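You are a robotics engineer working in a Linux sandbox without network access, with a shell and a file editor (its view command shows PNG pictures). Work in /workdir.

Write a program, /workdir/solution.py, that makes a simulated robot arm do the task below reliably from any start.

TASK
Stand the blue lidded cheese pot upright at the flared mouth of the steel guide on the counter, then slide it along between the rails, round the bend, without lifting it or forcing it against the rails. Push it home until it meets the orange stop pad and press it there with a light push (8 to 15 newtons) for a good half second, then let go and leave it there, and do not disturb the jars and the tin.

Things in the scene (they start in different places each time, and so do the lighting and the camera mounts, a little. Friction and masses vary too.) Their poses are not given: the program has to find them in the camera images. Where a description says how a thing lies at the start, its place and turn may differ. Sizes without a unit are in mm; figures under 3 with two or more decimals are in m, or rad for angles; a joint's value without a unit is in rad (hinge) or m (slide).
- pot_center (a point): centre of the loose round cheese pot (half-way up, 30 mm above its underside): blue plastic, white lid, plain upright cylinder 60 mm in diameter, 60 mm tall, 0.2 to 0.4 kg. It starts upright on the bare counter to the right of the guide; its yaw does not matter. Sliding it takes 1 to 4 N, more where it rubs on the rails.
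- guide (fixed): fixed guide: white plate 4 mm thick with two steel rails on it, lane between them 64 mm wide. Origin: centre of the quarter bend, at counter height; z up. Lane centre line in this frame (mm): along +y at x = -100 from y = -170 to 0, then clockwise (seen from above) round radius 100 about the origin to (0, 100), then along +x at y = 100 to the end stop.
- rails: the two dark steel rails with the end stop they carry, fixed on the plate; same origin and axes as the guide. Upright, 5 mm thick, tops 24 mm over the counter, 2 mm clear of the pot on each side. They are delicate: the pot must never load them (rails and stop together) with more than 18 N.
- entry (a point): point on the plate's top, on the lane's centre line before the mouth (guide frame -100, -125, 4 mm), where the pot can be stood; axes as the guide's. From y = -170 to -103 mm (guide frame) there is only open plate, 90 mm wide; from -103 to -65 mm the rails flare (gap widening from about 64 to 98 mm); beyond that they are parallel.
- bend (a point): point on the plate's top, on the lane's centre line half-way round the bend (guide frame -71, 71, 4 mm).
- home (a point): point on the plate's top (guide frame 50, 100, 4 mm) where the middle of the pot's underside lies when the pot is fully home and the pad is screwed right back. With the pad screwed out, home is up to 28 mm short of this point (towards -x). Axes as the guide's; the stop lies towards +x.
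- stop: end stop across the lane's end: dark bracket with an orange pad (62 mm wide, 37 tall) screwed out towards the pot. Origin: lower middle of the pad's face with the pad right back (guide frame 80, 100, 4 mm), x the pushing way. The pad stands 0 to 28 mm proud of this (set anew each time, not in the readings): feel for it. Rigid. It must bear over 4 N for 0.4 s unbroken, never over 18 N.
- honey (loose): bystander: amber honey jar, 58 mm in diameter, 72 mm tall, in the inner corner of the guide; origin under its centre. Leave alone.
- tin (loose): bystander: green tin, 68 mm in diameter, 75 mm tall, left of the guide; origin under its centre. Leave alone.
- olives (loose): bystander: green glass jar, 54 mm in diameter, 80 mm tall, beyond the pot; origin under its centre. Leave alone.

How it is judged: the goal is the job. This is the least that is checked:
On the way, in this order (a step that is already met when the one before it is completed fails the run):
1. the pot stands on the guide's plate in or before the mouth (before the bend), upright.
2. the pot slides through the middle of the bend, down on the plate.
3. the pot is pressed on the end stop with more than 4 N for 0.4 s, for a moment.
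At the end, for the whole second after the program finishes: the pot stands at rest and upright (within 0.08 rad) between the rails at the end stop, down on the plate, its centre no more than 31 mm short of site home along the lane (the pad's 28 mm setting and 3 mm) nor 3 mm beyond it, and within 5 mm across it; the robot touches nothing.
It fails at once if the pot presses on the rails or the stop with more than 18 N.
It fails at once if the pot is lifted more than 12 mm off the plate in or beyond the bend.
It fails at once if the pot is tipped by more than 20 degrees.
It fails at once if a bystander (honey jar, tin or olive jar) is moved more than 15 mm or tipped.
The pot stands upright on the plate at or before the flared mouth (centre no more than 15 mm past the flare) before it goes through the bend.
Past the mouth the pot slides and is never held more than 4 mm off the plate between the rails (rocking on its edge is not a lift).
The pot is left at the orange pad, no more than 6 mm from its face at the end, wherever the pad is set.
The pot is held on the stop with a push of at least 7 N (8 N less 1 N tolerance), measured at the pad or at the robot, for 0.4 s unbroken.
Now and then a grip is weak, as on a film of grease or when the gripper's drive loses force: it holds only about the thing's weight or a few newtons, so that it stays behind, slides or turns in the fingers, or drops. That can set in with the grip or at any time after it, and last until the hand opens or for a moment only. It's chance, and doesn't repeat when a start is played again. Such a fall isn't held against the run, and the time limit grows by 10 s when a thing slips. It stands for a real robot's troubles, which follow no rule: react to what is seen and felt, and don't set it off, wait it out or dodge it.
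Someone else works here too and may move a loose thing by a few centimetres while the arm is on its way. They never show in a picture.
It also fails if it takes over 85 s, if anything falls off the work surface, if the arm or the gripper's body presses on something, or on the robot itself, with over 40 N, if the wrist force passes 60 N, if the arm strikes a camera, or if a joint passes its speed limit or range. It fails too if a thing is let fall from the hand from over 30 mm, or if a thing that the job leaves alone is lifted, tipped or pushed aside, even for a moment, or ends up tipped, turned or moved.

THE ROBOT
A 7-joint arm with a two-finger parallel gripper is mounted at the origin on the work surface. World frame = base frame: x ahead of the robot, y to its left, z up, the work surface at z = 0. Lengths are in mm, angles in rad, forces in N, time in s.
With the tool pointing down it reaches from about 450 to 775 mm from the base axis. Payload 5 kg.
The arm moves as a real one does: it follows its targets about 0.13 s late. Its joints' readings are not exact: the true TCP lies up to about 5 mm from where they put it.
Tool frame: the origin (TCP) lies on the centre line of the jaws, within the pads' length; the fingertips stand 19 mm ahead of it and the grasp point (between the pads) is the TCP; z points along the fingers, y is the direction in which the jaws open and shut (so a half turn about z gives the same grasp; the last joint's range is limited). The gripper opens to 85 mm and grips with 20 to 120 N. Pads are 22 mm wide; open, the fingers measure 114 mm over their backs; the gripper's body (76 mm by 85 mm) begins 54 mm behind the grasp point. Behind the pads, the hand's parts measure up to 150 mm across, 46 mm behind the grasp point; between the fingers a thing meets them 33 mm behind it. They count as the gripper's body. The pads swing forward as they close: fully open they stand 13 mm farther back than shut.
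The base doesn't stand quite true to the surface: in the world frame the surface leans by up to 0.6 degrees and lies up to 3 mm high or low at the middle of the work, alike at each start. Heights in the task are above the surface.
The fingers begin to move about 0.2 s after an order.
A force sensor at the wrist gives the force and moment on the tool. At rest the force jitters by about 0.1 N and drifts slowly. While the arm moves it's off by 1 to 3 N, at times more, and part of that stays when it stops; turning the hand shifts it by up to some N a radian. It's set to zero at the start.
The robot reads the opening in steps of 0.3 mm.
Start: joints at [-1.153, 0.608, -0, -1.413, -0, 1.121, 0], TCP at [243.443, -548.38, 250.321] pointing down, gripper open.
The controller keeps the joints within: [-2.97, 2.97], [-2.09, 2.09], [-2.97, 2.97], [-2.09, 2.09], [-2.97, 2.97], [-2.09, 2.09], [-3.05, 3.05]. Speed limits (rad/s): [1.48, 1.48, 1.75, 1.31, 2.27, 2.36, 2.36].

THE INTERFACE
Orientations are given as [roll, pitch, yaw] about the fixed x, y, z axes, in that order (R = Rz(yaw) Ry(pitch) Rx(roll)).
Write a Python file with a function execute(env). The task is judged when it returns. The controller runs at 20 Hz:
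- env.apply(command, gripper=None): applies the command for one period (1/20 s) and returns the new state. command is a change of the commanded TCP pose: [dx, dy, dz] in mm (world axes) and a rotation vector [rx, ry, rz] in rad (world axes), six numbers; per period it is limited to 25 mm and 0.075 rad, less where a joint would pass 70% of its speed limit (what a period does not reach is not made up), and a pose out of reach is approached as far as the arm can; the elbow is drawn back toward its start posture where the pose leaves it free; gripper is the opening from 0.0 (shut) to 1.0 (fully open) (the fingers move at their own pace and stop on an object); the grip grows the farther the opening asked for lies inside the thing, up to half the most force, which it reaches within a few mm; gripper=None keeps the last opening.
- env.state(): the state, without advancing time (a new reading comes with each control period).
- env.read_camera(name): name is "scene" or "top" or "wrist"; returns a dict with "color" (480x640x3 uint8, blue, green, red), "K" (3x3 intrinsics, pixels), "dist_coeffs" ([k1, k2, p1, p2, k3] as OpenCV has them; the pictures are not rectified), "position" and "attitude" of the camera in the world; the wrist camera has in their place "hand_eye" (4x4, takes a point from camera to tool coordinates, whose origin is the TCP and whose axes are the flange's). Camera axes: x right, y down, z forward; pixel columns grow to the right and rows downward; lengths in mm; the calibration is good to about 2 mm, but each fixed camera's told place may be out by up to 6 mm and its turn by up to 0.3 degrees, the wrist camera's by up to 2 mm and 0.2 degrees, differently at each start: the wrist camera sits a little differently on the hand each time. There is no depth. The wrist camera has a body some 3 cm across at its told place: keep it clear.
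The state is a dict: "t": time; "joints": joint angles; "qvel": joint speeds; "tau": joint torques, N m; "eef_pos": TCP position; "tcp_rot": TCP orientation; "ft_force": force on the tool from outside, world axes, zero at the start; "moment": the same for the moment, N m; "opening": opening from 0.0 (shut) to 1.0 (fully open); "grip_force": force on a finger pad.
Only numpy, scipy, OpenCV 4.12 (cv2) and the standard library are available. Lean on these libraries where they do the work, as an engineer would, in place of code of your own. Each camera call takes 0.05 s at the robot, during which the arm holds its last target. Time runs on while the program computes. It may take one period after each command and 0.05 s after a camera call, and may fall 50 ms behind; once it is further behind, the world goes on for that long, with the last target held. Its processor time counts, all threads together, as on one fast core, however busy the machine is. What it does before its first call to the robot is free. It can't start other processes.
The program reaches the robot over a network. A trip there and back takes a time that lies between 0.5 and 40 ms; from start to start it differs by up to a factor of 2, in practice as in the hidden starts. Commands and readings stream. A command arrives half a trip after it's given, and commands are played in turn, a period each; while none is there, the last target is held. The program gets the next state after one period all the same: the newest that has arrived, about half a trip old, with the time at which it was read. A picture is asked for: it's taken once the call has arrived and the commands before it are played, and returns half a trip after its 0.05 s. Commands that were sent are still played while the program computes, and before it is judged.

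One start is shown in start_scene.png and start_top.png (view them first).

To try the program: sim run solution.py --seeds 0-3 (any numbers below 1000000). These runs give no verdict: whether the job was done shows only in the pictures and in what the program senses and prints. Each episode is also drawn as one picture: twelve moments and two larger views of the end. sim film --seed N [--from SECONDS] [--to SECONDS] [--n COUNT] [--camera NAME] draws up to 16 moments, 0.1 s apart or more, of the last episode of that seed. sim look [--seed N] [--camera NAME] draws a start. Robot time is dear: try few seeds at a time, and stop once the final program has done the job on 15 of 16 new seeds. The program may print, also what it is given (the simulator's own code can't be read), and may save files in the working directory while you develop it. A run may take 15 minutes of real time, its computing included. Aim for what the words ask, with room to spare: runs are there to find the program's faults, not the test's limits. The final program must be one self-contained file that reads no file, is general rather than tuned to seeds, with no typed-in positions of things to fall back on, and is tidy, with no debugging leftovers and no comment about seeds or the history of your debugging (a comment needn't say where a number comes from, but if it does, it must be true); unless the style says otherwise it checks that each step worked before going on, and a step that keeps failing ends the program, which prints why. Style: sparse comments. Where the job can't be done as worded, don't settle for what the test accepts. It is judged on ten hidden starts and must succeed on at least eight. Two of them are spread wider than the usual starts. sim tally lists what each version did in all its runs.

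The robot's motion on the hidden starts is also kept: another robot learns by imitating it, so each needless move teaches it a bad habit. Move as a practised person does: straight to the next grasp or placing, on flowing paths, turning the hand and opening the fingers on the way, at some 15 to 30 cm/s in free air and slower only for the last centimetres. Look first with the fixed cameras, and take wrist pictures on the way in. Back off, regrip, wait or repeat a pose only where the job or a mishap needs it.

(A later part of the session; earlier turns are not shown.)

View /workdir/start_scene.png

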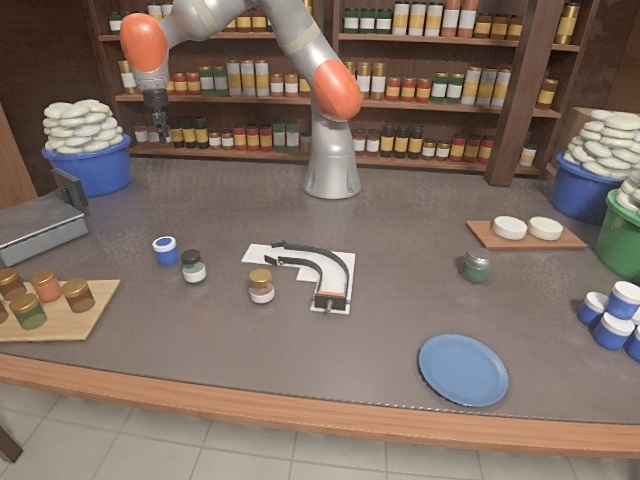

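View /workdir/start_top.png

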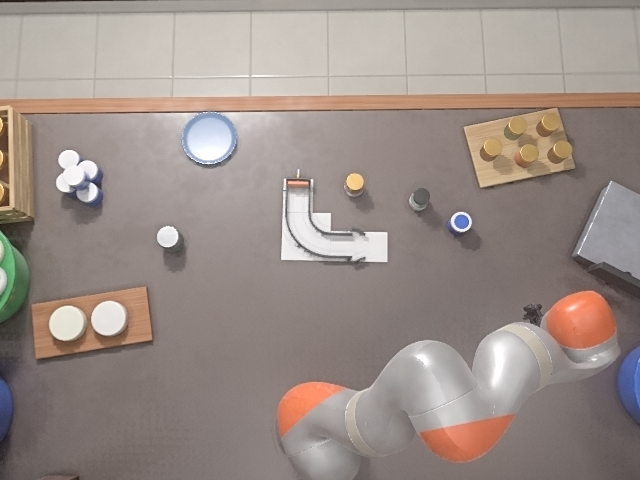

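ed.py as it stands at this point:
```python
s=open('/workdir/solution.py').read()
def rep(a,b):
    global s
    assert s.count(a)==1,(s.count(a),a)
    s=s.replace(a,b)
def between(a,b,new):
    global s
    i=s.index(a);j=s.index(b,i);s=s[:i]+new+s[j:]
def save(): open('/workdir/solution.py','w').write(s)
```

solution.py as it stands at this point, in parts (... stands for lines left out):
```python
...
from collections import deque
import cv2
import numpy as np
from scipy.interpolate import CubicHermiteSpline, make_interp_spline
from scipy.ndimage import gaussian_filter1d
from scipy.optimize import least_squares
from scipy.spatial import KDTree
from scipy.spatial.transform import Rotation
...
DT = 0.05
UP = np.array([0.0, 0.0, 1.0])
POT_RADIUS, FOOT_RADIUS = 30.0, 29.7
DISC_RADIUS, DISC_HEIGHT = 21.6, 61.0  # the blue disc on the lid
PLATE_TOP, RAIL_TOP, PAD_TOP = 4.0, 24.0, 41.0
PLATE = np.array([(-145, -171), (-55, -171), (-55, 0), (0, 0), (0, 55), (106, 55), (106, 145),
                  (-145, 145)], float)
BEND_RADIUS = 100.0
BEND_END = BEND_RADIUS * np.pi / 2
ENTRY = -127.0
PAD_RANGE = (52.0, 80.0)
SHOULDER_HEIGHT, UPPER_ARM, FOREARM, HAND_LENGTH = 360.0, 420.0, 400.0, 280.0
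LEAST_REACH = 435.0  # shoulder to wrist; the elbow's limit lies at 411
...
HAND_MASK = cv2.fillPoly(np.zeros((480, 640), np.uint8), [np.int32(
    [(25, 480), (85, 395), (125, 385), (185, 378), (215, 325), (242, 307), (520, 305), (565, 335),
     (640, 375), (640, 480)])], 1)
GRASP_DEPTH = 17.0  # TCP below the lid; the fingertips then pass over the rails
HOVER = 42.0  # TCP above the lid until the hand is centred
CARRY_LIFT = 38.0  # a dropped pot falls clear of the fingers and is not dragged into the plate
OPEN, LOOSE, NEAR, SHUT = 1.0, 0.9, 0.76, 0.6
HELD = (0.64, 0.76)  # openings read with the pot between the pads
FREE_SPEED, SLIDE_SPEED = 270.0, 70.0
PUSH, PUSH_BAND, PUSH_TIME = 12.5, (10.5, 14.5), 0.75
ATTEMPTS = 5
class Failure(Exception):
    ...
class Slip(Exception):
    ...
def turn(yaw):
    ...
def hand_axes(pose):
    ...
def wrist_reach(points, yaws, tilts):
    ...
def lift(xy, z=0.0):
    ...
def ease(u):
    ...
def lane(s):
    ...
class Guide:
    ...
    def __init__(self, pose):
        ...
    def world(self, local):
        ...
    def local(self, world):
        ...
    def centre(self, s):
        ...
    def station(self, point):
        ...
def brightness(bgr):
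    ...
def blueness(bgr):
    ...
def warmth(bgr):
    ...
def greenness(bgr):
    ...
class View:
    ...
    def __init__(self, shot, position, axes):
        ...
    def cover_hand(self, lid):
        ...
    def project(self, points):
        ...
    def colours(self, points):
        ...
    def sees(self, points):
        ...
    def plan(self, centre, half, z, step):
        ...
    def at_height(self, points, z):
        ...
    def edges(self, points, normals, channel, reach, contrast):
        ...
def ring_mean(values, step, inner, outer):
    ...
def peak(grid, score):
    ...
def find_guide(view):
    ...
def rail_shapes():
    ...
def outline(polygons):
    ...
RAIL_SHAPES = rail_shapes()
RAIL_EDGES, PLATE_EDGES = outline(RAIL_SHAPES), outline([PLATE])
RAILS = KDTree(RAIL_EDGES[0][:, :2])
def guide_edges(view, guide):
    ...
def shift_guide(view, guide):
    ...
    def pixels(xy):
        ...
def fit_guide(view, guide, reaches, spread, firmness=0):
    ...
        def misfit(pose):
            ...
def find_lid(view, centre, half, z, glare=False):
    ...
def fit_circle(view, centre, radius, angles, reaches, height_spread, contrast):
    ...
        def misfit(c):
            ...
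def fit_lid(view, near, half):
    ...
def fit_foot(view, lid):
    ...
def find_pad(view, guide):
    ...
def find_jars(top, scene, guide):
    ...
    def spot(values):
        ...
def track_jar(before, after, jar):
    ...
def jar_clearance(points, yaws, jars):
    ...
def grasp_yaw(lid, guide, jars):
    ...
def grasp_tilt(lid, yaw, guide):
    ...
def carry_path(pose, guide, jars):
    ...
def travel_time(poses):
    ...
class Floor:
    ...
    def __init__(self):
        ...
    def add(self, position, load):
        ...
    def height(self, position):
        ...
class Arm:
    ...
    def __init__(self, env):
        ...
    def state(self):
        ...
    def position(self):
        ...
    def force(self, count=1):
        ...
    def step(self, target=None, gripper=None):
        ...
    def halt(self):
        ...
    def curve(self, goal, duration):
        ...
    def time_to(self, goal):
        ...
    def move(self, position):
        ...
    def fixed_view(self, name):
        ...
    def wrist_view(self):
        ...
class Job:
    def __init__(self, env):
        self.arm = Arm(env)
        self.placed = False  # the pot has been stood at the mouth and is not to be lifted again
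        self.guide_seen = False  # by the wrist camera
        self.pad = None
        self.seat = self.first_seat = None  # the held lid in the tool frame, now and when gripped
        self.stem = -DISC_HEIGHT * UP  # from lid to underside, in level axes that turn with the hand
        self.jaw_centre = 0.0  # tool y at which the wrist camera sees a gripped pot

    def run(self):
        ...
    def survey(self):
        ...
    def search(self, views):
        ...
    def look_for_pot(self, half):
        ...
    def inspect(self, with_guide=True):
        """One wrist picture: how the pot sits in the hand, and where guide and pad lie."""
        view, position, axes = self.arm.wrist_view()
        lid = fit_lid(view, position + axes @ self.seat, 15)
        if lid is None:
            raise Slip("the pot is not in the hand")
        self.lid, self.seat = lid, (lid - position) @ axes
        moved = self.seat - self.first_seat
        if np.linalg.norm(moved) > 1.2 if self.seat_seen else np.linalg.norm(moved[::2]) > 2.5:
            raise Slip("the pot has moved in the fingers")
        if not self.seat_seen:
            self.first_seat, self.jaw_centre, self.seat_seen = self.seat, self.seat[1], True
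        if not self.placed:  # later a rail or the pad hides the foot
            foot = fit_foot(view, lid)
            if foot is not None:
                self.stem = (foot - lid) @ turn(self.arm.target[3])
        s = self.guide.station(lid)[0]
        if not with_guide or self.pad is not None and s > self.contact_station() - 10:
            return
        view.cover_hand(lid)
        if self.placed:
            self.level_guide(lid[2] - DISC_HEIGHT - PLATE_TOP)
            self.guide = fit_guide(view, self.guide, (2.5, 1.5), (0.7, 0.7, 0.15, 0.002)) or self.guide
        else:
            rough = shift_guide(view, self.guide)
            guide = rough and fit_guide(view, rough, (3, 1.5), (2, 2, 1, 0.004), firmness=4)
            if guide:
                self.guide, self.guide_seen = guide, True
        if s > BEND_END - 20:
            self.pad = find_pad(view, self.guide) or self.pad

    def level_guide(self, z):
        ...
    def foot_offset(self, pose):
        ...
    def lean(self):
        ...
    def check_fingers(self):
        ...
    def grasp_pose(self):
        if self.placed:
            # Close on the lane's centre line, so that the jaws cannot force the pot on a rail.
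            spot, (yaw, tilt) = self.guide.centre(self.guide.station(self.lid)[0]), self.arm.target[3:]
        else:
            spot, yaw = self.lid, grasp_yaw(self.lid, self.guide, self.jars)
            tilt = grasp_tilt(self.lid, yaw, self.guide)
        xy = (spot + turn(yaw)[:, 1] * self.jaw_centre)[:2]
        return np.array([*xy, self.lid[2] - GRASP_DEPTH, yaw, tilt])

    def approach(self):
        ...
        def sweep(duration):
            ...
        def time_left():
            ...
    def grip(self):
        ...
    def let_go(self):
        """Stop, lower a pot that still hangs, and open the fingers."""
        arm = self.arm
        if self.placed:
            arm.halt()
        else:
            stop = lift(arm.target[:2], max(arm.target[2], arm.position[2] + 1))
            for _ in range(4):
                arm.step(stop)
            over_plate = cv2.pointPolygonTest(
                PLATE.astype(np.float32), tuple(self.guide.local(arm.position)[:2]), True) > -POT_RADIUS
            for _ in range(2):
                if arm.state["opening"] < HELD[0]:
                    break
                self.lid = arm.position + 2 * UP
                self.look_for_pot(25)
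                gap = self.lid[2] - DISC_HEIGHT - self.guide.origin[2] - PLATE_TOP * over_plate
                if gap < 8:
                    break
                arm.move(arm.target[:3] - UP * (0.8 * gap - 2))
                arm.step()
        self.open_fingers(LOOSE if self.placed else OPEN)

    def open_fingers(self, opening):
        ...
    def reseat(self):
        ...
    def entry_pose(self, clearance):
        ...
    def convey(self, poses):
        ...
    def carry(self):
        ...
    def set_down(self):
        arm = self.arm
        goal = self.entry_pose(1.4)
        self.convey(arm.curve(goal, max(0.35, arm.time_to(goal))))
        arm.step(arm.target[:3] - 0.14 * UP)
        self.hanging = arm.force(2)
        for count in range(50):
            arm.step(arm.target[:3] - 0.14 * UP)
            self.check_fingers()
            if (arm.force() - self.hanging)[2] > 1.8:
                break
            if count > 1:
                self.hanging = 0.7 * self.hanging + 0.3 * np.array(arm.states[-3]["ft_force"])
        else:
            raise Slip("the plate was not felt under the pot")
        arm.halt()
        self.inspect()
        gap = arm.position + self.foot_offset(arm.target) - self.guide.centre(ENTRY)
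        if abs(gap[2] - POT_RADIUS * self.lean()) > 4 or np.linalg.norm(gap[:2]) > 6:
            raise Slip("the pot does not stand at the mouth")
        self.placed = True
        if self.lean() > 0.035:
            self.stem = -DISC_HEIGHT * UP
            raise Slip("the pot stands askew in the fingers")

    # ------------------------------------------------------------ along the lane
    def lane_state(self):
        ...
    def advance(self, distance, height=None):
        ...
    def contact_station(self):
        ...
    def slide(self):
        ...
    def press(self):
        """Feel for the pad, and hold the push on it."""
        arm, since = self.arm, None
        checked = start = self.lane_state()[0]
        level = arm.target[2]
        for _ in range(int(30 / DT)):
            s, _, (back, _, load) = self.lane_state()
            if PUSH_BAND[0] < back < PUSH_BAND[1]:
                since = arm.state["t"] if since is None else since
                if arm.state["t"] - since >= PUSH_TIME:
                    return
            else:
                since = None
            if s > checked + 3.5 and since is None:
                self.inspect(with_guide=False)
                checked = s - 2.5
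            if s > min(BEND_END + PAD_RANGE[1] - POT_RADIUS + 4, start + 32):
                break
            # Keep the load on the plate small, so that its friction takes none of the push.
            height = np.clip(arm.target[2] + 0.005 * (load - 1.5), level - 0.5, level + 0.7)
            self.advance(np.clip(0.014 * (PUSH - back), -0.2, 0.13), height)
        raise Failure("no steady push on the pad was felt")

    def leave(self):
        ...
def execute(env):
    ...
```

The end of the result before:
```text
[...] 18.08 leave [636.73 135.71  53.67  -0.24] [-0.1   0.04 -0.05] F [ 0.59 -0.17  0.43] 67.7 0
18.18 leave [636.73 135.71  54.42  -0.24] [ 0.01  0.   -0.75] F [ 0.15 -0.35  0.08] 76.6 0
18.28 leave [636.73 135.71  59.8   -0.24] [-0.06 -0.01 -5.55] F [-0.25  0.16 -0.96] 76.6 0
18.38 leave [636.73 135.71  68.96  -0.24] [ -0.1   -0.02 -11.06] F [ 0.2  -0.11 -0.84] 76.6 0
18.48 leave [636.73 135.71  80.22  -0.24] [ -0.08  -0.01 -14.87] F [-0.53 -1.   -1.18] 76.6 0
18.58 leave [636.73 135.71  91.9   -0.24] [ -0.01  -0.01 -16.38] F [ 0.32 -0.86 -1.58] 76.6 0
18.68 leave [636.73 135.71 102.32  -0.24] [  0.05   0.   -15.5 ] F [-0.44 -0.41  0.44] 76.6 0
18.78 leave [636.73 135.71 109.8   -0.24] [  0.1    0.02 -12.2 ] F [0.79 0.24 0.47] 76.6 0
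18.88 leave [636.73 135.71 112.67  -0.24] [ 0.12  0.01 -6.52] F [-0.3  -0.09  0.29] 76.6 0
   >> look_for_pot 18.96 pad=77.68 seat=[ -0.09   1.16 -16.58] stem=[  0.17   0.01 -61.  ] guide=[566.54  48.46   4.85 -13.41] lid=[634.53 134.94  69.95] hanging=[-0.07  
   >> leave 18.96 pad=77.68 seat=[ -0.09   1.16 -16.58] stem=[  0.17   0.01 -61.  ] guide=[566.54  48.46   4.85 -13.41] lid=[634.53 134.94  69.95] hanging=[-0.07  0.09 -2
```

```bash
cd /workdir; python3 - <<'E'
from ed import *
rep('''        if self.placed:
            self.inspect()

''','''        if self.placed:
            for _ in range(15):
                load = (arm.force() - self.hanging)[2]
                if load < 8:
                    break
                arm.step(arm.target[:3] + 0.005 * load * UP)
            self.inspect()

''')
between('''        arm.halt()
        self.inspect()
        gap''','''        if self.lean() > 0.035''','''        arm.halt()
        gap = arm.position + self.foot_offset(arm.target) - self.guide.centre(ENTRY)
        if abs(gap[2] - POT_RADIUS * self.lean()) > 4:
            raise Slip("the pot does not stand on the plate")
        self.placed = True
''')
rep('''            raise Slip("the pot stands askew in the fingers")
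''','''            raise Slip("the pot stands askew in the fingers")
        self.inspect()
''')
rep('level + 0.7)','level + 1.0)')
rep('''        self.pad = None
''','''        self.pad = None  # x of its face in the guide frame
        self.empty = self.hanging = None  # the force read without the pot, and with it aloft
''')
rep('''        self.jaw_centre = 0.0''','''        self.seat_seen = False  # since this grip
        self.jaw_centre = 0.0''')
rep('''        if np.linalg.norm(moved) > 1.2 if self.seat_seen else np.linalg.norm(moved[::2]) > 2.5:
''','''        if not self.seat_seen:
            moved[1] = 0  # closing centres the pot between the jaws
        if np.linalg.norm(moved) > (1.2 if self.seat_seen else 2.5):
''')
save()
E
cat solution.py; awk 'length>110' solution.py | wc -l
```

```text
"""Stand the cheese pot at the guide's mouth, slide it round the bend and press it on the stop.

The fixed cameras give the layout. The wrist camera sees the held pot and the rails in one
picture, so the errors of the arm and of the camera mount drop out of their relative position.
Units: mm, rad, N, s.
"""
from collections import deque

import cv2
import numpy as np
from scipy.interpolate import CubicHermiteSpline, make_interp_spline
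from scipy.ndimage import gaussian_filter1d
from scipy.optimize import least_squares
from scipy.spatial import KDTree
from scipy.spatial.transform import Rotation

cv2.setNumThreads(1)

DT = 0.05
UP = np.array([0.0, 0.0, 1.0])

POT_RADIUS, FOOT_RADIUS = 30.0, 29.7
DISC_RADIUS, DISC_HEIGHT = 21.6, 61.0  # the blue disc on the lid
PLATE_TOP, RAIL_TOP, PAD_TOP = 4.0, 24.0, 41.0
PLATE = np.array([(-145, -171), (-55, -171), (-55, 0), (0, 0), (0, 55), (106, 55), (106, 145),
                  (-145, 145)], float)
BEND_RADIUS = 100.0
BEND_END = BEND_RADIUS * np.pi / 2
ENTRY = -127.0
PAD_RANGE = (52.0, 80.0)

SHOULDER_HEIGHT, UPPER_ARM, FOREARM, HAND_LENGTH = 360.0, 420.0, 400.0, 280.0
LEAST_REACH = 435.0  # shoulder to wrist; the elbow's limit lies at 411

# The part of the wrist picture that the closed fingers cover.
HAND_MASK = cv2.fillPoly(np.zeros((480, 640), np.uint8), [np.int32(
    [(25, 480), (85, 395), (125, 385), (185, 378), (215, 325), (242, 307), (520, 305), (565, 335),
     (640, 375), (640, 480)])], 1)

GRASP_DEPTH = 17.0  # TCP below the lid; the fingertips then pass over the rails
HOVER = 42.0  # TCP above the lid until the hand is centred
CARRY_LIFT = 38.0  # a dropped pot falls clear of the fingers and is not dragged into the plate
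OPEN, LOOSE, NEAR, SHUT = 1.0, 0.9, 0.76, 0.6
HELD = (0.64, 0.76)  # openings read with the pot between the pads
FREE_SPEED, SLIDE_SPEED = 270.0, 70.0
PUSH, PUSH_BAND, PUSH_TIME = 12.5, (10.5, 14.5), 0.75
ATTEMPTS = 5


class Failure(Exception):
    """A step cannot be completed."""


class Slip(Exception):
    """The pot no longer sits firmly in the fingers."""


# ---------------------------------------------------------------- geometry

def turn(yaw):
    return cv2.Rodrigues(yaw * UP)[0]


def hand_axes(pose):
    """Tool axes of a pose (x, y, z, yaw, tilt): pointing down, then tilted about the jaws' axis."""
    return Rotation.from_euler("xyz", (np.pi, pose[4], pose[3])).as_matrix()


def wrist_reach(points, yaws, tilts):
    """Distance from the arm's shoulder to its wrist."""
    up_the_hand = lift(np.stack([np.cos(yaws), np.sin(yaws)], -1)) * np.sin(tilts)[..., None] + UP * np.cos(
        tilts)[..., None]
    return np.linalg.norm(points + HAND_LENGTH * up_the_hand - SHOULDER_HEIGHT * UP, axis=-1)


def lift(xy, z=0.0):
    xy = np.asarray(xy, float)
    return np.concatenate([xy, np.zeros(xy.shape[:-1] + (1,)) + np.asarray(z)[..., None]], -1)


def ease(u):
    u = np.clip(u, 0, 1)
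    return u * u * (3 - 2 * u)


def lane(s):
    """Centre, tangent and left normal in the guide frame, s mm past the start of the bend."""
    s = np.asarray(s, float)
    a = np.clip(s, 0, BEND_END) / BEND_RADIUS
    tangent = lift(np.stack([np.sin(a), np.cos(a)], -1))
    left = lift(np.stack([-np.cos(a), np.sin(a)], -1))
    return BEND_RADIUS * left + tangent * (s - BEND_RADIUS * a)[..., None], tangent, left


class Guide:
    """The guide's pose (x, y, z, yaw) in the world."""

    def __init__(self, pose):
        self.pose = np.array(pose, float)
        self.origin, self.yaw, self.axes = self.pose[:3], self.pose[3], turn(self.pose[3])

    def world(self, local):
        return local @ self.axes.T + self.origin

    def local(self, world):
        return (world - self.origin) @ self.axes

    def centre(self, s):
        return self.world(lane(s)[0] + PLATE_TOP * UP)

    def station(self, point):
        """Lane coordinate of a world point, and its distance to the left of the centre line."""
        x, y, _ = local = self.local(point)
        s = y if y < 0 else BEND_END + x if x > 0 else BEND_RADIUS * np.arctan2(y, -x)
        centre, _, left = lane(s)
        return s, (local - centre) @ left


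# ---------------------------------------------------------------- vision

def brightness(bgr):
    grey = bgr.mean(-1)
    return grey / np.percentile(grey, 90)


def blueness(bgr):
    return (bgr[..., 0] - bgr[..., 2]) / (bgr[..., 0] + bgr[..., 2] + 20)


def warmth(bgr):
    return -blueness(bgr)


def greenness(bgr):
    """How much greener than the counter, for colours that are not much lighter than it."""
    tint = np.log((bgr[..., 1] + 10) / (np.maximum(bgr[..., 0], bgr[..., 2]) + 10))
    return np.maximum(tint - np.median(tint), 0) * (bgr[..., 2] < 1.15 * np.median(bgr[..., 2]))


class View:
    """A picture with its camera's pose in the world."""

    def __init__(self, shot, position, axes):
        self.image, self.K, self.dist = shot["color"], shot["K"], shot["dist_coeffs"]
        self.position, self.axes = np.asarray(position, float), axes
        self.covered = np.zeros(self.image.shape[:2], np.uint8)

    def cover_hand(self, lid):
        """Mask the fingers and the pot between them."""
        angles = np.arange(0, 2 * np.pi, 0.2)
        rim = lid + (POT_RADIUS + 2.5) * lift(np.stack([np.cos(angles), np.sin(angles)], -1))
        hull = cv2.convexHull(np.int32(self.project(np.vstack([rim, rim - DISC_HEIGHT * UP]))))
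        self.covered = cv2.fillConvexPoly(HAND_MASK.copy(), hull, 1)

    def project(self, points):
        # cv2.projectPoints is too slow for whole pictures and folds back outside the field of view.
        q = (points - self.position) @ self.axes
        x, y = q[..., 0] / q[..., 2], q[..., 1] / q[..., 2]
        k1, k2, p1, p2, k3 = self.dist
        r2 = np.minimum(x * x + y * y, 1.5)
        gain = 1 + r2 * (k1 + r2 * (k2 + r2 * k3))
        u = x * gain + 2 * p1 * x * y + p2 * (r2 + 2 * x * x)
        v = y * gain + 2 * p2 * x * y + p1 * (r2 + 2 * y * y)
        return np.stack([u * self.K[0, 0] + self.K[0, 2], v * self.K[1, 1] + self.K[1, 2]], -1)

    def colours(self, points):
        pixels = self.project(points).astype(np.float32)
        return cv2.remap(self.image, pixels, None, cv2.INTER_LINEAR,
                         borderMode=cv2.BORDER_REPLICATE).astype(np.float32)

    def sees(self, points):
        pixels = self.project(points)
        seen = ((pixels > 5) & (pixels < np.array(self.image.shape[1::-1]) - 6)).all(-1)
        columns, rows = pixels[seen].astype(int).T
        seen[seen] = self.covered[rows, columns] == 0
        return seen

    def plan(self, centre, half, z, step):
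        """The picture redrawn on a level plane: grid points and their colours."""
        x, y = (c + np.arange(-h, h + step / 2, step) for c, h in zip(centre[:2], half))
        grid = lift(np.stack(np.meshgrid(x, y), -1), z)
        return grid, self.colours(grid)

    def at_height(self, points, z):
        """Slide points along their lines of sight to height z."""
        rays = points - self.position
        return self.position + rays * ((z - self.position[2]) / rays[:, 2])[:, None]

    def edges(self, points, normals, channel, reach, contrast):
        """Near each point, where the channel falls most steeply along the normal; and which hold."""
        pixel = np.linalg.norm(points.mean(0) - self.position) / self.K[0, 0]
        t = np.arange(-reach - 4 * pixel, reach + 4 * pixel, pixel / 2)
        profile = channel(self.colours(points[:, None] + t[:, None] * normals[:, None]))
        fall = -gaussian_filter1d(profile, 1.5, order=1)
        rows, best = np.arange(len(fall)), fall[:, 7:-7].argmax(1) + 7
        a, b, c = (fall[rows, best + k] for k in (-1, 0, 1))
        shift = t[best] + pixel / 4 * np.clip((c - a) / np.maximum(2 * b - a - c, 1e-6), -1, 1)
        drop = profile[rows, best - 6] - profile[rows, best + 6]
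        return points + shift[:, None] * normals, (drop > contrast) & (b >= a) & (b >= c)


def ring_mean(values, step, inner, outer):
    n = int(outer / step) + 1
    radius = step * np.hypot(*np.mgrid[-n:n + 1, -n:n + 1])
    kernel = ((radius >= inner) & (radius < outer)).astype(np.float32)
    return cv2.filter2D(values, -1, kernel / kernel.sum())


def peak(grid, score):
    row, column = np.unravel_index(score.argmax(), score.shape)
    return grid[row, column], score[row, column]


def find_guide(view):
    step, size = 5.0, 440
    grid, colours = view.plan((580, 50), (380, 480), 2 * PLATE_TOP, step)
    drawing = np.zeros((size, size), np.float32)
    cv2.fillPoly(drawing, [np.int32(PLATE + size / 2)], 1.0)
    cv2.fillPoly(drawing, [np.int32(rail + size / 2) for rail in RAIL_SHAPES], -0.4)
    n = int(size / step)
    drawing = cv2.resize(drawing, (n, n), interpolation=cv2.INTER_AREA)
    white, middle, matches = colours.min(-1), (n - 1) / 2, []
    for degrees in range(-48, 49, 4):
        template = cv2.warpAffine(drawing, cv2.getRotationMatrix2D((middle, middle), -degrees, 1), (n, n))
        corner, score = peak(grid, cv2.matchTemplate(white, template, cv2.TM_CCOEFF_NORMED))
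        matches.append((score, *(corner[:2] + middle * step), 0.0, np.radians(degrees)))
    score, *pose = max(matches)
    return fit_guide(view, Guide(pose), (8, 5, 4), (20, 20, 0.01, 0.1)) if score > 0.5 else None


def rail_shapes():
    """The two rails and their flares as polygons, clockwise."""
    centre, _, left = lane(np.concatenate([[-65], np.linspace(0, BEND_END, 11), [BEND_END + 90]]))
    rails = [np.vstack([centre + a * left, (centre + b * left)[::-1]])[:, :2] for a, b in ((37, 32), (-32, -37))]
    flare = np.array([(-68, -103), (-51, -65), (-46.4, -67), (-63.4, -105)])
    return [*rails, flare, flare[::-1] * (-1, 1) - (2 * BEND_RADIUS, 0)]


def outline(polygons):
    """Points along the polygons' sides, and the normals to their right."""
    points, normals = [], []
    for polygon in polygons:
        for a, b in zip(polygon, np.roll(polygon, -1, 0)):
            length = np.linalg.norm(b - a)
            along = (b - a) / length
            for t in np.arange(2, length - 1, 3):
                points.append(a + t * along)
                normals.append((along[1], -along[0]))
    return lift(points), lift(normals)


RAIL_SHAPES = rail_shapes()
RAIL_EDGES, PLATE_EDGES = outline(RAIL_SHAPES), outline([PLATE])
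RAILS = KDTree(RAIL_EDGES[0][:, :2])


def guide_edges(view, guide):
    """The guide's outline as this view shows it, in the guide frame, with normals from light to dark."""
    eye = guide.local(view.position)
    rails, into_rails = RAIL_EDGES
    face_seen = ((rails - eye) * into_rails).sum(1) > 0
    rails = lift(rails[:, :2], np.where(face_seen, PLATE_TOP, RAIL_TOP))
    plate, off_plate = PLATE_EDGES[0] + PLATE_TOP * UP, PLATE_EDGES[1]
    sight = plate + np.array([0.3, 0.65, 1])[:, None, None] * (RAIL_TOP - PLATE_TOP) / eye[2] * (eye - plate)
    clear = (RAILS.query(sight[..., :2], distance_upper_bound=4)[0] > 3).all(0)
    points, normals = np.vstack([rails, plate[clear]]), np.vstack([into_rails, off_plate[clear]])
    seen = view.sees(guide.world(points))
    return points[seen], normals[seen]


def shift_guide(view, guide):
    """Coarse search for the level shift that lays a drawing of the guide on a wrist picture."""
    step, half, reach = 1.5, 126, 24
    eye = guide.local(view.position)
    middle = eye[:2] - (55, 15)
    steps = np.arange(-half, half, step)
    grid = guide.world(lift(np.stack(np.meshgrid(steps, steps), -1) + middle, PLATE_TOP))
    grey, seen = view.colours(grid).mean(-1), view.sees(grid)

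    def pixels(xy):
        return np.int32(np.rint((xy - middle + half + reach) / step))

    drawing = np.full((int(2 * (half + reach) / step),) * 2, 0.5, np.float32)
    cv2.fillPoly(drawing, [pixels(PLATE)], 1.0)
    for z in np.linspace(PLATE_TOP, RAIL_TOP, 5):
        scale = (eye[2] - PLATE_TOP) / (eye[2] - z)
        cv2.fillPoly(drawing, [pixels(eye[:2] + scale * (rail - eye[:2])) for rail in RAIL_SHAPES], 0.3)
    score = cv2.matchTemplate(drawing, grey, cv2.TM_CCOEFF_NORMED, mask=seen.astype(np.float32))
    _, best, _, corner = cv2.minMaxLoc(np.nan_to_num(score, posinf=0))
    shift = lift(reach - step * np.array(corner))
    return Guide([*guide.world(shift), guide.yaw]) if best > 0.6 else None


def fit_guide(view, guide, reaches, spread, firmness=0):
    """Fit the guide's outline to the picture; None if it does not fit.

    spread is how far the pose given may be out, and firmness the number of edge points that must
    pin the result in its weakest direction.
    """
    start = guide.pose
    noise = 0.7 * np.linalg.norm(view.position - guide.centre(0)) / view.K[0, 0]
    for reach in reaches:
        points, normals = guide_edges(view, guide)
        if len(points) < 25:
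            return None
        found, good = view.edges(guide.world(points), normals @ guide.axes.T, brightness, reach, 0.2)
        found, points, normals = found[good], points[good], normals[good]
        if len(points) < 25:
            return None

        def misfit(pose):
            seen = Guide(pose).local(view.at_height(found, points[:, 2] + pose[2]))
            # The prior is spread over many small residuals so that the robust loss cannot discard it.
            return np.append(((seen - points) * normals).sum(1) / noise, np.tile((pose - start) / spread / 10, 100))

        fit = least_squares(misfit, guide.pose, loss="cauchy", x_scale=(1, 1, 1, 0.01), ftol=1e-2)
        guide = Guide(fit.x)
    agreeing = normals[np.abs(fit.fun[:len(points)]) < 2, :2]
    if len(agreeing) < max(25, 0.55 * len(points)) or np.linalg.eigvalsh(agreeing.T @ agreeing)[0] < firmness:
        return None
    return guide


def find_lid(view, centre, half, z, glare=False):
    """The middle of the pot's lid: a blue disc, darker than its white ring unless in glare."""
    step = 2.5
    grid, colours = view.plan(centre, half, z, step)
    blue, white = blueness(colours), np.log(colours.min(-1) + 20)
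    disc = ring_mean(blue, step, 0, 19) + 0.05 * glare - 2 * ring_mean(np.maximum(blue, 0), step, 24, 30)
    rim = ring_mean(white, step, 23, 29) - ring_mean(white, step, 0, 19)
    point, score = peak(grid, np.maximum(disc, 0) * np.maximum(rim + 0.4 * glare, 0))
    return point if score > (0.004 if glare else 0.02) else None


def fit_circle(view, centre, radius, angles, reaches, height_spread, contrast):
    """Fit a level circle to the outline of something blue; None if too little of it shows."""
    normals = lift(np.stack([np.cos(angles), np.sin(angles)], -1))
    height = centre[2]
    for reach in reaches:
        points = centre + radius * normals
        found, good = view.edges(points, normals, blueness, reach, contrast)
        found = found[good & view.sees(points)]
        if len(found) < 0.45 * len(angles):
            return None

        def misfit(c):
            distance = np.linalg.norm(view.at_height(found, c[2]) - c, axis=1)
            return np.append((distance - radius) / 0.25, (c[2] - height) / height_spread)
< truncated lines 349-657 >
...guide.yaw])

    def foot_offset(self, pose):
        """From the TCP to the middle of the pot's underside, in world axes."""
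        return hand_axes(pose) @ self.seat + turn(pose[3]) @ self.stem

    def lean(self):
        return np.linalg.norm(self.stem[:2]) / DISC_HEIGHT

    def check_fingers(self):
        state = self.arm.state
        if state["opening"] < self.grip_opening - 0.025 or state["grip_force"] < 15:
            raise Slip("the fingers have lost their hold")

    # ------------------------------------------------------------ taking the pot

    def grasp_pose(self):
        if self.placed:
            # Close on the lane's centre line, so that the jaws cannot force the pot on a rail.
            spot, (yaw, tilt) = self.guide.centre(self.guide.station(self.lid)[0]), self.arm.target[3:]
        else:
            spot, yaw = self.lid, grasp_yaw(self.lid, self.guide, self.jars)
            tilt = grasp_tilt(self.lid, yaw, self.guide)
        xy = (spot + turn(yaw)[:, 1] * self.jaw_centre)[:2]
        return np.array([*xy, self.lid[2] - GRASP_DEPTH, yaw, tilt])

    def approach(self):
        """Sweep in over the pot, steering by wrist pictures, and come down round it."""
        arm = self.arm

        def sweep(duration):
            goal = self.grasp_pose()
            poses = arm.curve(goal, duration)
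            hover = goal[2] + GRASP_DEPTH + HOVER
            sinking = -np.clip((arm.target[2] - hover) / duration, 0, 100)
            poses[:, 2] = CubicHermiteSpline([0, 1], [arm.target[2], hover], duration * np.array(
                [arm.velocity[2], sinking]))(np.linspace(0, 1, len(poses) + 1)[1:])
            return poses

        def time_left():
            return arm.time_to(self.grasp_pose() + [0, 0, GRASP_DEPTH + HOVER, 0, 0])

        poses, late = sweep(time_left()), 11
        if len(poses) > late:
            for pose in poses[:-late]:
                arm.step(pose, OPEN)
            before, view = self.lid, arm.wrist_view()[0]
            lid = fit_lid(view, before, 60)
            if lid is not None:  # at this speed blur spoils the depth, so only the bearing is used
                self.lid = view.at_height(lid[None], before[2])[0]
            poses = sweep(late * DT + np.linalg.norm(self.lid - before) / 150)
        for _ in range(4):
            for pose in poses:
                arm.step(pose, OPEN)
            if not self.look_for_pot(60):
                lid = self.search(arm.fixed_view(name) for name in ("scene", "top"))
                if lid is None:
                    raise Failure("the pot is not to be seen upright")
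                self.lid = lid
            else:
                miss = self.grasp_pose() - arm.target
                if np.linalg.norm(miss[:2]) < 7 and abs(miss[3]) < 0.2:
                    poses = arm.curve(self.grasp_pose(), 0.7)
                    for i, pose in enumerate(poses):
                        arm.step(pose, NEAR if i >= len(poses) - 4 else OPEN)
                    return
            poses = sweep(time_left())
        raise Failure("the hand cannot be centred over the pot")

    def grip(self):
        arm = self.arm
        # The pads swing down as they close: a slow last part keeps them from ramming the pot down.
        closing = iter(np.arange(NEAR, SHUT, -0.02))
        self.empty = arm.force()
        arm.step(gripper=next(closing))
        if not self.placed:
            scene = arm.fixed_view("scene")
            self.jars = [track_jar(self.scene, scene, jar) for jar in self.first_jars]
            arm.step(gripper=next(closing))
        self.look_for_pot(15)
        arm.step(lift(arm.target[:2], self.lid[2] - GRASP_DEPTH), next(closing))
        if not self.placed:
            if not self.guide_seen:
                self.level_guide(self.lid[2] - DISC_HEIGHT)
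            self.route = carry_path(arm.target, self.guide, self.jars)
        for _ in range(14):
            if arm.state["grip_force"] < 0.5:
                self.empty = arm.force(2)
            arm.step(gripper=next(closing, SHUT))
            if arm.state["grip_force"] > 30:
                break
        arm.step(gripper=SHUT)
        self.grip_opening = arm.state["opening"]
        if not HELD[0] < self.grip_opening < HELD[1]:
            raise Slip("the fingers did not close on the pot")
        self.check_fingers()
        self.seat = (self.lid - arm.position) @ hand_axes(arm.target)
        self.seat[1] = self.jaw_centre
        self.first_seat, self.seat_seen = self.seat, False
        if self.placed:
            for _ in range(15):
                load = (arm.force() - self.hanging)[2]
                if load < 8:
                    break
                arm.step(arm.target[:3] + 0.005 * load * UP)
            self.inspect()

    def let_go(self):
        """Stop, lower a pot that still hangs, and open the fingers."""
        arm = self.arm
        if self.placed:
            arm.halt()
        else:
            stop = lift(arm.target[:2], max(arm.target[2], arm.position[2] + 1))
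            for _ in range(4):
                arm.step(stop)
            over_plate = cv2.pointPolygonTest(
                PLATE.astype(np.float32), tuple(self.guide.local(arm.position)[:2]), True) > -POT_RADIUS
            for _ in range(2):
                if arm.state["opening"] < HELD[0]:
                    break
                self.lid = arm.position + 2 * UP
                self.look_for_pot(25)
                gap = self.lid[2] - DISC_HEIGHT - self.guide.origin[2] - PLATE_TOP * over_plate
                if gap < 8:
                    break
                arm.move(arm.target[:3] - UP * (0.8 * gap - 2))
                arm.step()
        self.open_fingers(LOOSE if self.placed else OPEN)

    def open_fingers(self, opening):
        for _ in range(30):
            self.arm.step(gripper=opening)
            if self.arm.state["opening"] > opening - 0.06:
                return
        raise Failure("the fingers do not open")

    def reseat(self):
        """Bring the open hand round the pot again: directly if it is between the fingers."""
        arm = self.arm
        self.lid = lift(arm.position[:2], self.guide.origin[2] + DISC_HEIGHT + PLATE_TOP * self.placed)
        if self.look_for_pot(50):
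            goal = self.grasp_pose()
            along, across, _ = (goal - arm.target)[:3] @ turn(arm.target[3])
            if abs(along) < 30 and abs(across) < 7 and abs(goal[3] - arm.target[3]) < 0.5:
                arm.move(goal[:3])
                return
        if arm.target[2] < self.lid[2] + 18:
            arm.move(lift(arm.target[:2], self.lid[2] + HOVER))
        self.approach()

    # ------------------------------------------------------------ to the mouth

    def entry_pose(self, clearance):
        """The hand's pose with the pot over the mouth; short of it until the wrist camera has seen it."""
        pose, s = self.route[-1], ENTRY if self.guide_seen else ENTRY - 22
        clearance += POT_RADIUS * self.lean()
        return np.append(self.guide.centre(s) + clearance * UP - self.foot_offset(pose), pose[3:])

    def convey(self, poses):
        """Follow poses with the pot aloft, and look at it whenever its weight seems to be gone."""
        arm, quiet = self.arm, 1
        for pose in poses:
            arm.step(pose)
            self.check_fingers()
            weight = (self.empty - arm.force(2))[2]
            self.weights.append(weight)
            quiet += 1
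            if quiet > 2 and weight < 0.45 * max(np.median(self.weights), 2):
                self.inspect(with_guide=False)
                quiet = 0

    def carry(self):
        """Take the pot in a low arc to just above the plate at the mouth."""
        arm, self.weights = self.arm, []
        distance = np.append(0, np.cumsum(np.linalg.norm(np.diff(self.route[:, :2], axis=0), axis=1) + 1e-6))
        route = make_interp_spline(distance / distance[-1], self.route)
        duration = max(travel_time(route(np.linspace(0, 1, 40))), 0.6)
        times = np.arange(DT, duration + 0.2, DT)
        poses = route(ease((times - 0.15) / duration))
        poses[:, 2] += CARRY_LIFT * ease(times / 0.5)
        aloft, risen = 5, 10
        final = max(np.argmax(np.linalg.norm((poses - poses[-1])[:, :2], axis=1) < 70) + 1, risen)

        for pose in poses[:aloft]:
            arm.step(pose)
        self.convey(poses[aloft:risen])
        if final > risen + 4:
            self.inspect(with_guide=False)
        self.convey(poses[risen:final])
        self.inspect()
        rest = np.vstack([poses[final:]] + [poses[-1]] * (final + 12 - len(poses)))
        blend = ease(np.arange(1, len(rest) + 1) / len(rest))[:, None]
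        self.convey(rest + blend * (self.entry_pose(7) - poses[-1]))
        for _ in range(3):
            self.inspect()
            if self.guide_seen:
                return
        raise Failure("the wrist camera does not find the guide's mouth")

    def set_down(self):
        arm = self.arm
        goal = self.entry_pose(1.4)
        self.convey(arm.curve(goal, max(0.35, arm.time_to(goal))))
        arm.step(arm.target[:3] - 0.14 * UP)
        self.hanging = arm.force(2)
        for count in range(50):
            arm.step(arm.target[:3] - 0.14 * UP)
            self.check_fingers()
            if (arm.force() - self.hanging)[2] > 1.8:
                break
            if count > 1:
                self.hanging = 0.7 * self.hanging + 0.3 * np.array(arm.states[-3]["ft_force"])
        else:
            raise Slip("the plate was not felt under the pot")
        arm.halt()
        gap = arm.position + self.foot_offset(arm.target) - self.guide.centre(ENTRY)
        if abs(gap[2] - POT_RADIUS * self.lean()) > 4:
            raise Slip("the pot does not stand on the plate")
        self.placed = True
        if self.lean() > 0.035:
            self.stem = -DISC_HEIGHT * UP
            raise Slip("the pot stands askew in the fingers")
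        self.inspect()

    # ------------------------------------------------------------ along the lane

    def lane_state(self):
        """The commanded pot's station and sideways offset, and the force on it (back, left, up)."""
        arm = self.arm
        s, offset = self.guide.station(arm.target[:3] + self.foot_offset(arm.target))
        _, tangent, left = lane(s)
        force = (arm.force() - self.hanging) @ self.guide.axes
        return s, offset, np.array([-force @ tangent, force @ left, force[2]])

    def advance(self, distance, height=None):
        """One period along the lane, keeping the pot on the plate and giving way to a rail."""
        arm = self.arm
        s, offset, (_, sideways, load) = self.lane_state()
        give = np.clip(0.03 * (sideways - np.clip(sideways, -3, 3)), -0.3, 0.3)
        self.aside = np.clip(self.aside + give, -3, 3)
        limit = 0.01 + 0.12 * abs(distance)
        offset += give if give else np.clip(0.3 * (self.aside - offset), -limit, limit)
        centre, _, left = lane(s + distance)
        target = self.guide.world(centre + offset * left) - self.foot_offset(arm.target)
        self.floor.add(arm.position, load)
        target[2] = self.floor.height(target) if height is None else height
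        arm.step(target)
        self.check_fingers()

    def contact_station(self):
        return BEND_END + (PAD_RANGE[0] if self.pad is None else self.pad) - POT_RADIUS

    def slide(self):
        """Slide the pot to just short of the pad."""
        arm, self.floor, self.aside = self.arm, Floor(), 0.0
        speed, blocks, checked_height = 0.0, 0, arm.position[2]
        quiet, seen_at = 0, self.lane_state()[0]
        while True:
            s, _, (back, sideways, load) = self.lane_state()
            quiet += 1
            odd = abs(arm.position[2] - checked_height) > 1.2
            blocked = quiet > 1 and (abs(sideways) > 4.5 or back > 7 + 0.3 * np.clip(load, 0, 10))
            if blocked:
                blocks += 1
                if blocks > 8:
                    raise Failure("the pot keeps jamming in the lane")
                push = lift((arm.force() - self.hanging)[:2])
                arm.step(arm.position + 0.8 * push / np.linalg.norm(push))
                if s > BEND_END + PAD_RANGE[0] - POT_RADIUS and back > 2 * abs(sideways):
                    return
                self.aside += 0.05 * sideways
                speed = 0.0
            looks = (-35, 40, 100, BEND_END - 3, self.contact_station() - 18)
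            due = any(seen_at < look <= s for look in looks) and (s > seen_at + 10 or self.pad is None)
            if blocked or due or odd and quiet > 5:
                self.inspect()
                quiet, seen_at, checked_height = 0, s, arm.position[2]
            remaining = self.contact_station() - 2.0 - self.lane_state()[0]
            if remaining < 0.1:
                return
            speed = min(speed + 200 * DT, SLIDE_SPEED / (1 + max(abs(sideways) - 3, 0)),
                        np.sqrt(2 * 120 * remaining), 6 * remaining + 2)
            self.advance(speed * DT)

    def press(self):
        """Feel for the pad, and hold the push on it."""
        arm, since = self.arm, None
        checked = start = self.lane_state()[0]
        level = arm.target[2]
        for _ in range(int(30 / DT)):
            s, _, (back, _, load) = self.lane_state()
            if PUSH_BAND[0] < back < PUSH_BAND[1]:
                since = arm.state["t"] if since is None else since
                if arm.state["t"] - since >= PUSH_TIME:
                    return
            else:
                since = None
            if s > checked + 3.5 and since is None:
                self.inspect(with_guide=False)
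                checked = s - 2.5
            if s > min(BEND_END + PAD_RANGE[1] - POT_RADIUS + 4, start + 32):
                break
            # Keep the load on the plate small, so that its friction takes none of the push.
            height = np.clip(arm.target[2] + 0.005 * (load - 1.5), level - 0.5, level + 1.0)
            self.advance(np.clip(0.014 * (PUSH - back), -0.2, 0.13), height)
        raise Failure("no steady push on the pad was felt")

    def leave(self):
        """Ease the push, let go, rise clear and check that the pot stands at the pad."""
        arm = self.arm
        pad = self.guide.local(arm.position + self.foot_offset(arm.target))[0] + POT_RADIUS
        arm.step(arm.target[:3] - 0.3 * self.guide.axes[:, 0], LOOSE)
        self.open_fingers(LOOSE)
        arm.move(arm.target[:3] + UP * (GRASP_DEPTH + HOVER))
        if not self.look_for_pot(25):
            raise Failure("the pot is not seen at the pad after letting go")
        x, y, _ = self.guide.local(self.lid)
        return abs(pad - POT_RADIUS - x) < 4 and abs(y - BEND_RADIUS) < 4


def execute(env):
    job = Job(env)
    try:
        job.run()
        print("The pot is home.")
    except Failure as failure:
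        job.arm.halt()
        print(f"Stopped: {failure}.")
4
```

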